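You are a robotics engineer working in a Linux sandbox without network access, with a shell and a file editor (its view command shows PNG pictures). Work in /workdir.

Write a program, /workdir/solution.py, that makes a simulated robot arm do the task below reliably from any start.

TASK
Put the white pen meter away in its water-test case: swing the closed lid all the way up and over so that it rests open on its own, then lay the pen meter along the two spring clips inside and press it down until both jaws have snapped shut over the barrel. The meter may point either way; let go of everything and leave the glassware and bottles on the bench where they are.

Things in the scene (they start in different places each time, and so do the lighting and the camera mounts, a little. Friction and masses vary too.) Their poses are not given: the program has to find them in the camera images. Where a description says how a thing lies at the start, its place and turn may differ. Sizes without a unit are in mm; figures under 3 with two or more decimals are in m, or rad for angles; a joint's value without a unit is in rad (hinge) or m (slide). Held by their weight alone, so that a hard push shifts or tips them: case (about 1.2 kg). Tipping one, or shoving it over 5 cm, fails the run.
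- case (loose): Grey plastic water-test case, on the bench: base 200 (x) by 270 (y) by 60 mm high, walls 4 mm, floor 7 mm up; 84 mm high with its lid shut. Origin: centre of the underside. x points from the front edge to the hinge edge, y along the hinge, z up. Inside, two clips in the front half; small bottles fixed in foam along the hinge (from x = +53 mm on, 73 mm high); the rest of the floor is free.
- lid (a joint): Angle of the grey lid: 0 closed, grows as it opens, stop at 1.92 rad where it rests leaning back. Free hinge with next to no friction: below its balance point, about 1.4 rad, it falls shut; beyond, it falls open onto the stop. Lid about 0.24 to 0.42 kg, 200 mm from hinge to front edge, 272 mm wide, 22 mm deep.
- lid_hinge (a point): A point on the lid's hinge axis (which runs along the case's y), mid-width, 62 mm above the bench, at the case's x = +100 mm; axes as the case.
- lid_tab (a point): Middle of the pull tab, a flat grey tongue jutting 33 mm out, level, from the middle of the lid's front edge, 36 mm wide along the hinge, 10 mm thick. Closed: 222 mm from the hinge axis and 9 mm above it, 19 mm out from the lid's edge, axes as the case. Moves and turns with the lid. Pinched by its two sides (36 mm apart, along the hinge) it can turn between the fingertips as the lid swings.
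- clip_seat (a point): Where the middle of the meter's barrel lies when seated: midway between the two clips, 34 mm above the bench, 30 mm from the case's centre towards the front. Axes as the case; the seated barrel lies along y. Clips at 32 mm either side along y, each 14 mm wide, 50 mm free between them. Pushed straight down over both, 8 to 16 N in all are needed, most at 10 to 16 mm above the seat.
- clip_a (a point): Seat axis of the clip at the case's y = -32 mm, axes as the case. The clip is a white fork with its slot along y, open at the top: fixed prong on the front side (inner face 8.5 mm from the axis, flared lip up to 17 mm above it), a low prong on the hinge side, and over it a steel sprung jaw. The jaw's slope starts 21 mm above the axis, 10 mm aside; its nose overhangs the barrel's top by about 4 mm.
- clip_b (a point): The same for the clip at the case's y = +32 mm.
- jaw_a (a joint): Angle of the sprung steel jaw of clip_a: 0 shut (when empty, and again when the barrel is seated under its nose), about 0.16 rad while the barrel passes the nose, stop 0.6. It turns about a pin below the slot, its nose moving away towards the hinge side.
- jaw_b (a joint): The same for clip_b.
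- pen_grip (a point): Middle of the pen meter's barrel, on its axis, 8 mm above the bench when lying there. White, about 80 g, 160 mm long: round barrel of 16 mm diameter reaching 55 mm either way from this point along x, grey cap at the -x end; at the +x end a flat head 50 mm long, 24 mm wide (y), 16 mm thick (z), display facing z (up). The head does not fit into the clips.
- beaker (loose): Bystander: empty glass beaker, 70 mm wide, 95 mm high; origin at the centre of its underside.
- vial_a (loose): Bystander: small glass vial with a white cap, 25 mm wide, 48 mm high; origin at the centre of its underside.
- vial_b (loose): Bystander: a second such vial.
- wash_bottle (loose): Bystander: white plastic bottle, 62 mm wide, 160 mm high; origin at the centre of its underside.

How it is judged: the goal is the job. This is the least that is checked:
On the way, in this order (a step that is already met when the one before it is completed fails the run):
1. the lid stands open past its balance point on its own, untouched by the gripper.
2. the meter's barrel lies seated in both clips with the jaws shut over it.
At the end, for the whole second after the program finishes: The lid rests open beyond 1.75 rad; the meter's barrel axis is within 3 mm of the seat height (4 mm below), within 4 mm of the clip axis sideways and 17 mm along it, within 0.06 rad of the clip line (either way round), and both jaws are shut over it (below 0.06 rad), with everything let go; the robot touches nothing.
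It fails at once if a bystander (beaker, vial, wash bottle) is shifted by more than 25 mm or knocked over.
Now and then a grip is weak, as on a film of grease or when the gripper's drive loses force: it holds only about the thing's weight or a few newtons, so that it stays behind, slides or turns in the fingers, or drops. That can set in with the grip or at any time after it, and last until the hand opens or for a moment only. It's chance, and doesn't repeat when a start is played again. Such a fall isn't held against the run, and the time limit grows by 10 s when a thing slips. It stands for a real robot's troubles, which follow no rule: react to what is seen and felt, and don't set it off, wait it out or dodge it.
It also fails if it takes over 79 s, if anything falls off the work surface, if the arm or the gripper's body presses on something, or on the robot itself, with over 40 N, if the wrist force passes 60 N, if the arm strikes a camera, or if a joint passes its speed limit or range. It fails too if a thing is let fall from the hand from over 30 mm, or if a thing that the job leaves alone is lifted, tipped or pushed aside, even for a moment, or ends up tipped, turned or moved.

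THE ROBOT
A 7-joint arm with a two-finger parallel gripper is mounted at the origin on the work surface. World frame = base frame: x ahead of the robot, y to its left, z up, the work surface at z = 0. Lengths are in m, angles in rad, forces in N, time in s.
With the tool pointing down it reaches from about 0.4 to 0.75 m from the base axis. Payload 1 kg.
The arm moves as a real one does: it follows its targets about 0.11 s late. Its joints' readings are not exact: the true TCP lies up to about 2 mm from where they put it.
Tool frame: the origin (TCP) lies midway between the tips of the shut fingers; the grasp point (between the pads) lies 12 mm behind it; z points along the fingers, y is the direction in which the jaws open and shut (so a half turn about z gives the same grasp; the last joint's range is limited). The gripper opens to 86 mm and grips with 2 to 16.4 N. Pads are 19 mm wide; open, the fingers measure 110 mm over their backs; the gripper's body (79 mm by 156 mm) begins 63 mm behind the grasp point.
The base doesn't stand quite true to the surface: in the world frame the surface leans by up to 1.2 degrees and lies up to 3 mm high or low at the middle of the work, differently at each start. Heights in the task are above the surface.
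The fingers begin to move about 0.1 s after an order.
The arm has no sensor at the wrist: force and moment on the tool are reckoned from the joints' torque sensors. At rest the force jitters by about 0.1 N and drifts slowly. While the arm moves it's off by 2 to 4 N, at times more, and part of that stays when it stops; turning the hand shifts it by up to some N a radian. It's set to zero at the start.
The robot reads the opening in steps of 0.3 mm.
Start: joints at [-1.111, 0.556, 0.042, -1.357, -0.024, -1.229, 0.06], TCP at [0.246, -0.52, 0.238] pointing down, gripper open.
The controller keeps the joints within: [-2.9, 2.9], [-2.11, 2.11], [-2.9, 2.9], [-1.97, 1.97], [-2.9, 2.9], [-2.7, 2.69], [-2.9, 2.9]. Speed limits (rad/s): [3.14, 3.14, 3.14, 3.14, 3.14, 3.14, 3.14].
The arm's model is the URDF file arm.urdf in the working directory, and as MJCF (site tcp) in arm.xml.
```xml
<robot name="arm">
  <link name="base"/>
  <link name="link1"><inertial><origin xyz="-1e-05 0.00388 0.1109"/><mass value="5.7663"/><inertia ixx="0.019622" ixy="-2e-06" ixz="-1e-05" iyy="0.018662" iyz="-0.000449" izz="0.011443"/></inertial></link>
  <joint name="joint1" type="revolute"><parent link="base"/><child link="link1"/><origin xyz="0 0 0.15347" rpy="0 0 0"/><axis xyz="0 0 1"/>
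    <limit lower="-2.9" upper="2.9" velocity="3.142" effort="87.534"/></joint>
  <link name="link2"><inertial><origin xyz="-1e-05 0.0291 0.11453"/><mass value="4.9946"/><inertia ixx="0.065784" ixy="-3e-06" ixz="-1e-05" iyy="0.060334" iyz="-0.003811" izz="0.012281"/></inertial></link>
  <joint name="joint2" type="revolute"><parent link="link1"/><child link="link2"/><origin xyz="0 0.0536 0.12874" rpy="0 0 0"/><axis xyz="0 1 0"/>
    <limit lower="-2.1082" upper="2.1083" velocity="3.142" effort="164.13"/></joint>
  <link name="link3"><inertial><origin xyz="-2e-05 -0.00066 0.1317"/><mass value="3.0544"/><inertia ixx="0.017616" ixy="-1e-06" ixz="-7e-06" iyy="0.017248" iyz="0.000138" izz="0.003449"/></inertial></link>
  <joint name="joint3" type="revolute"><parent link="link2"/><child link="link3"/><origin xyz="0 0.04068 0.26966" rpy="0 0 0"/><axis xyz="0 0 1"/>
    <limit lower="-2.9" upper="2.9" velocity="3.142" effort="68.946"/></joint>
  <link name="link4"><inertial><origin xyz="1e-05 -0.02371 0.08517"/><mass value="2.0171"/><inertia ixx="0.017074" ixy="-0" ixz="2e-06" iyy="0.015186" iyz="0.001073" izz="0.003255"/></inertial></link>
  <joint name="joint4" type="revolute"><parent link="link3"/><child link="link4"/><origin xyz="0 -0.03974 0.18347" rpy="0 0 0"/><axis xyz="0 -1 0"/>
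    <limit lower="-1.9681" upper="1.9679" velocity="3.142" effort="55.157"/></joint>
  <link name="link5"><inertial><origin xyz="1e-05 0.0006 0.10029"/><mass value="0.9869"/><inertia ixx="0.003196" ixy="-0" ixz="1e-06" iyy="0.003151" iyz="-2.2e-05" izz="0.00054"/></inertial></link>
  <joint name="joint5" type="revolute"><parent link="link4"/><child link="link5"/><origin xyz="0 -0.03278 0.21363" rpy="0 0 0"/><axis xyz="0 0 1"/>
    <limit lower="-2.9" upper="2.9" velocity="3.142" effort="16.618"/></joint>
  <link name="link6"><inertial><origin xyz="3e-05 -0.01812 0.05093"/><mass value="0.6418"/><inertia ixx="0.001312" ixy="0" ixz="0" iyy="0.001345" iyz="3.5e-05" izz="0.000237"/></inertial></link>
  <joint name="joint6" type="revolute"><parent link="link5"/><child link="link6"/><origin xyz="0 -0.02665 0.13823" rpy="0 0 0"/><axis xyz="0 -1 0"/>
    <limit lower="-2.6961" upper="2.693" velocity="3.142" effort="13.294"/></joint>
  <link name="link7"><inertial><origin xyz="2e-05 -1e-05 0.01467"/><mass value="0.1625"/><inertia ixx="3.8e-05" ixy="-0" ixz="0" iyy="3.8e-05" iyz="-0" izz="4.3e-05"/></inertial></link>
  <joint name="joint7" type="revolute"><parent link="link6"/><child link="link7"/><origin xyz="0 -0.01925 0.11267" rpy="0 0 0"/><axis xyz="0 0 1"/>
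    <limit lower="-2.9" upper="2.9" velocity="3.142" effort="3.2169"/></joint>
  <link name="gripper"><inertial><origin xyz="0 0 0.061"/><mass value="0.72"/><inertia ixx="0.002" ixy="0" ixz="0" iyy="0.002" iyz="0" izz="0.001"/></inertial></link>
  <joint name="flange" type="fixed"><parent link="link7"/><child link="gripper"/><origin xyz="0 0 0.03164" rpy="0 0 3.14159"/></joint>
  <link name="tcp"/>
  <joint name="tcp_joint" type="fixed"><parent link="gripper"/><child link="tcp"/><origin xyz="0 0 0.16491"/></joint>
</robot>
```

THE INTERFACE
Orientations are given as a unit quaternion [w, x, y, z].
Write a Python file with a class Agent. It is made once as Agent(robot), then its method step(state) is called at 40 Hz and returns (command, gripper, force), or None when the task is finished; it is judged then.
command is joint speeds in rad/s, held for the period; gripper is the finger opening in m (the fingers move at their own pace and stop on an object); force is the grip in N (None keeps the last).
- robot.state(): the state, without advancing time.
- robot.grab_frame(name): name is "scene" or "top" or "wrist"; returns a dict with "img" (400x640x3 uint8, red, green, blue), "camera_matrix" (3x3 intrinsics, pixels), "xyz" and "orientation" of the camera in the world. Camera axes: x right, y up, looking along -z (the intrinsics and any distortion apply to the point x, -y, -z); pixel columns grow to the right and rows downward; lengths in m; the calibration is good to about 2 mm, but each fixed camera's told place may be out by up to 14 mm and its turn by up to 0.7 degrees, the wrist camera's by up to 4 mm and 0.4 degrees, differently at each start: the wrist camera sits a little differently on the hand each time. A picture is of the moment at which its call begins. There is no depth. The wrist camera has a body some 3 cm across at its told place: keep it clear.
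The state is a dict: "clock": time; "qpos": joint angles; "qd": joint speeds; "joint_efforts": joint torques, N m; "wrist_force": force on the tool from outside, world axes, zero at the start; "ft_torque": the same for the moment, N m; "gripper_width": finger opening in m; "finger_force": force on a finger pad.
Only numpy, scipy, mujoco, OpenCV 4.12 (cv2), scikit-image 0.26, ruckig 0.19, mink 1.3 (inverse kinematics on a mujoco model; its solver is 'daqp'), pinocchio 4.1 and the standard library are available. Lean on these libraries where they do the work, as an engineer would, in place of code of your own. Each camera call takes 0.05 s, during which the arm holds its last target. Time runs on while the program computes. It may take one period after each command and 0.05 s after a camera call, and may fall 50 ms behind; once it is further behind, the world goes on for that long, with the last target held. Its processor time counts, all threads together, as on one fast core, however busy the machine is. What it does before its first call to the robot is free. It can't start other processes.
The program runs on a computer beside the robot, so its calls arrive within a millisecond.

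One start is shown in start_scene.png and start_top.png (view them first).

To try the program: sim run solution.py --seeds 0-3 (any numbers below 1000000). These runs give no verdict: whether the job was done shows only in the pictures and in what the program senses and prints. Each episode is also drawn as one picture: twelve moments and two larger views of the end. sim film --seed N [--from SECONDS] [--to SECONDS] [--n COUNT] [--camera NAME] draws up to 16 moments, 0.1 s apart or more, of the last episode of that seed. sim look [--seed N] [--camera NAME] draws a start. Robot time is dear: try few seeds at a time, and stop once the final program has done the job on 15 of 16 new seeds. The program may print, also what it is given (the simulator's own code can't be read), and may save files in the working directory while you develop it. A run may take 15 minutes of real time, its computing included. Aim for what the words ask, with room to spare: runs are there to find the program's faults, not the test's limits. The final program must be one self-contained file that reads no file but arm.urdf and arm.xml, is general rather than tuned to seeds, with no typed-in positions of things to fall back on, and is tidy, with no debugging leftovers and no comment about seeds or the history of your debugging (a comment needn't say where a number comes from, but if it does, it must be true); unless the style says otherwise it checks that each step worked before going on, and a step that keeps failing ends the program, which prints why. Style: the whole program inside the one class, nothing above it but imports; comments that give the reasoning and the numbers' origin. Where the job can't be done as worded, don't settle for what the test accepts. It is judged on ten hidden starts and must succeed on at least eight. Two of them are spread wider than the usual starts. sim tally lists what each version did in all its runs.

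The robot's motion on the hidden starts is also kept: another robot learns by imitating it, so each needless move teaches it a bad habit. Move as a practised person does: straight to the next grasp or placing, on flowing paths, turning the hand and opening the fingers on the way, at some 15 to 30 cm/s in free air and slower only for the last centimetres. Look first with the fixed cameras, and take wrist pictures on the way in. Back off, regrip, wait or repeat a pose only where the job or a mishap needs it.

```bash
cd /workdir; ls -la; cat arm.xml; sim --help; nproc
```

View /workdir/start_scene.png

View /workdir/start_top.png

```text
total 680
drwxr-xr-x  3 agent agent   4096 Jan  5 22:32 .
drwxr-xr-x 23 root  root    4096 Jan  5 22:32 ..
-rw-r--r--  1 agent agent   3485 Jan  1  1970 arm.urdf
-rw-r--r--  1 agent agent   2420 Jan  1  1970 arm.xml
drwxr-xr-x  2 agent agent   4096 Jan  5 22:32 pics
-rw-r--r--  1 agent agent 365119 Jan  1  1970 start_scene.png
-rw-r--r--  1 agent agent 307080 Jan  1  1970 start_top.png
<mujoco model="arm">
  <compiler angle="radian" eulerseq="XYZ"/>
  <worldbody>
    <body name="link1" pos="0 0 0.15347" euler="0 0 0">
      <joint name="joint1" axis="0 0 1" range="-2.9 2.9" armature="1.2"/>
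      <inertial pos="-1e-05 0.00388 0.1109" mass="5.7663" fullinertia="0.019622 0.018662 0.011443 -2e-06 -1e-05 -0.000449"/>
      <body name="link2" pos="0 0.0536 0.12874" euler="0 0 0">
        <joint name="joint2" axis="0 1 0" range="-2.1082 2.1083" armature="2.99"/>
        <inertial pos="-1e-05 0.0291 0.11453" mass="4.9946" fullinertia="0.065784 0.060334 0.012281 -3e-06 -1e-05 -0.003811"/>
        <body name="link3" pos="0 0.04068 0.26966" euler="0 0 0">
          <joint name="joint3" axis="0 0 1" range="-2.9 2.9" armature="0.602"/>
          <inertial pos="-2e-05 -0.00066 0.1317" mass="3.0544" fullinertia="0.017616 0.017248 0.003449 -1e-06 -7e-06 0.000138"/>
          <body name="link4" pos="0 -0.03974 0.18347" euler="0 0 0">
            <joint name="joint4" axis="0 -1 0" range="-1.9681 1.9679" armature="0.567"/>
            <inertial pos="1e-05 -0.02371 0.08517" mass="2.0171" fullinertia="0.017074 0.015186 0.003255 -0 2e-06 0.001073"/>
            <body name="link5" pos="0 -0.03278 0.21363" euler="0 0 0">
              <joint name="joint5" axis="0 0 1" range="-2.9 2.9" armature="0.107"/>
              <inertial pos="1e-05 0.0006 0.10029" mass="0.9869" fullinertia="0.003196 0.003151 0.00054 -0 1e-06 -2.2e-05"/>
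              <body name="link6" pos="0 -0.02665 0.13823" euler="0 0 0">
                <joint name="joint6" axis="0 -1 0" range="-2.6961 2.693" armature="0.075"/>
                <inertial pos="3e-05 -0.01812 0.05093" mass="0.6418" fullinertia="0.001312 0.001345 0.000237 0 0 3.5e-05"/>
                <body name="link7" pos="0 -0.01925 0.11267" euler="0 0 0">
                  <joint name="joint7" axis="0 0 1" range="-2.9 2.9" armature="0.00458"/>
                  <inertial pos="2e-05 -1e-05 0.01467" mass="0.1625" fullinertia="3.8e-05 3.8e-05 4.3e-05 -0 0 -0"/>
                  <body name="gripper" pos="0 0 0.03164" euler="0 0 3.14159">
                    <inertial pos="0 0 0.061" mass="0.72" diaginertia="0.002 0.002 0.001"/>
                    <site name="tcp" pos="0 0 0.16491"/>
                  </body>
                </body>
              </body>
            </body>
          </body>
        </body>
      </body>
    </body>
  </worldbody>
</mujoco>usage: sim [-h] {run,look,film,tally} ...

positional arguments:
  {run,look,film,tally}

options:
  -h, --help            show this help message and exit
4
```

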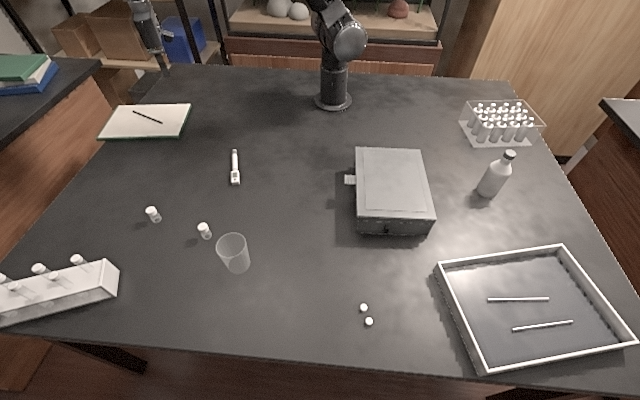

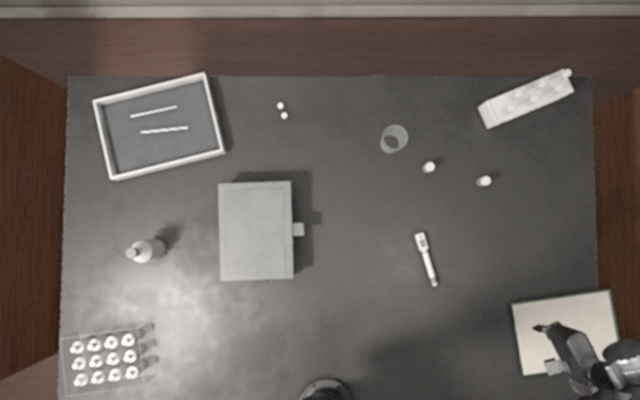

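```bash
cd /workdir; sim run --help; sim look --help; sim film --help; sim tally; for s in 1 2 3; do sim look --seed $s; done; ls pics
```

```text
usage: sim run [-h] [--seeds SEEDS] [--film] program

positional arguments:
  program

options:
  -h, --help     show this help message and exit
  --seeds SEEDS
  --film
usage: sim look [-h] [--seed SEED] [--camera CAMERA]

options:
  -h, --help       show this help message and exit
  --seed SEED
  --camera CAMERA
usage: sim film [-h] [--seed SEED] [--from START] [--to STOP] [--n N]
                [--camera CAMERA]

options:
  -h, --help       show this help message and exit
  --seed SEED
  --from START
  --to STOP
  --n N
  --camera CAMERA
no runs yet
picture: /workdir/pics/look_1.png
picture: /workdir/pics/look_2.png
picture: /workdir/pics/look_3.png
look_1.png
look_2.png
look_3.png
```

View /workdir/pics/look_1.png

```bash
cd /workdir; for s in $(seq 4 19); do sim look --seed $s --camera top; done; ls pics; python -c "
import cv2;print(cv2.imread('pics/look_1.png').shape)"
```

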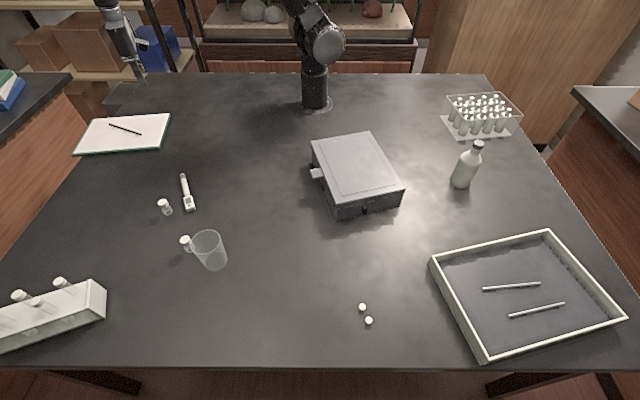

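```text
picture: /workdir/pics/look_4.png
picture: /workdir/pics/look_5.png
picture: /workdir/pics/look_6.png
picture: /workdir/pics/look_7.png
picture: /workdir/pics/look_8.png
picture: /workdir/pics/look_9.png
picture: /workdir/pics/look_10.png
picture: /workdir/pics/look_11.png
picture: /workdir/pics/look_12.png
picture: /workdir/pics/look_13.png
picture: /workdir/pics/look_14.png
picture: /workdir/pics/look_15.png
picture: /workdir/pics/look_16.png
picture: /workdir/pics/look_17.png
picture: /workdir/pics/look_18.png
picture: /workdir/pics/look_19.png
look_1.png
look_10.png
look_11.png
look_12.png
look_13.png
look_14.png
look_15.png
look_16.png
look_17.png
look_18.png
look_19.png
look_2.png
look_3.png
look_4.png
look_5.png
look_6.png
look_7.png
look_8.png
look_9.png
(400, 640, 3)
```

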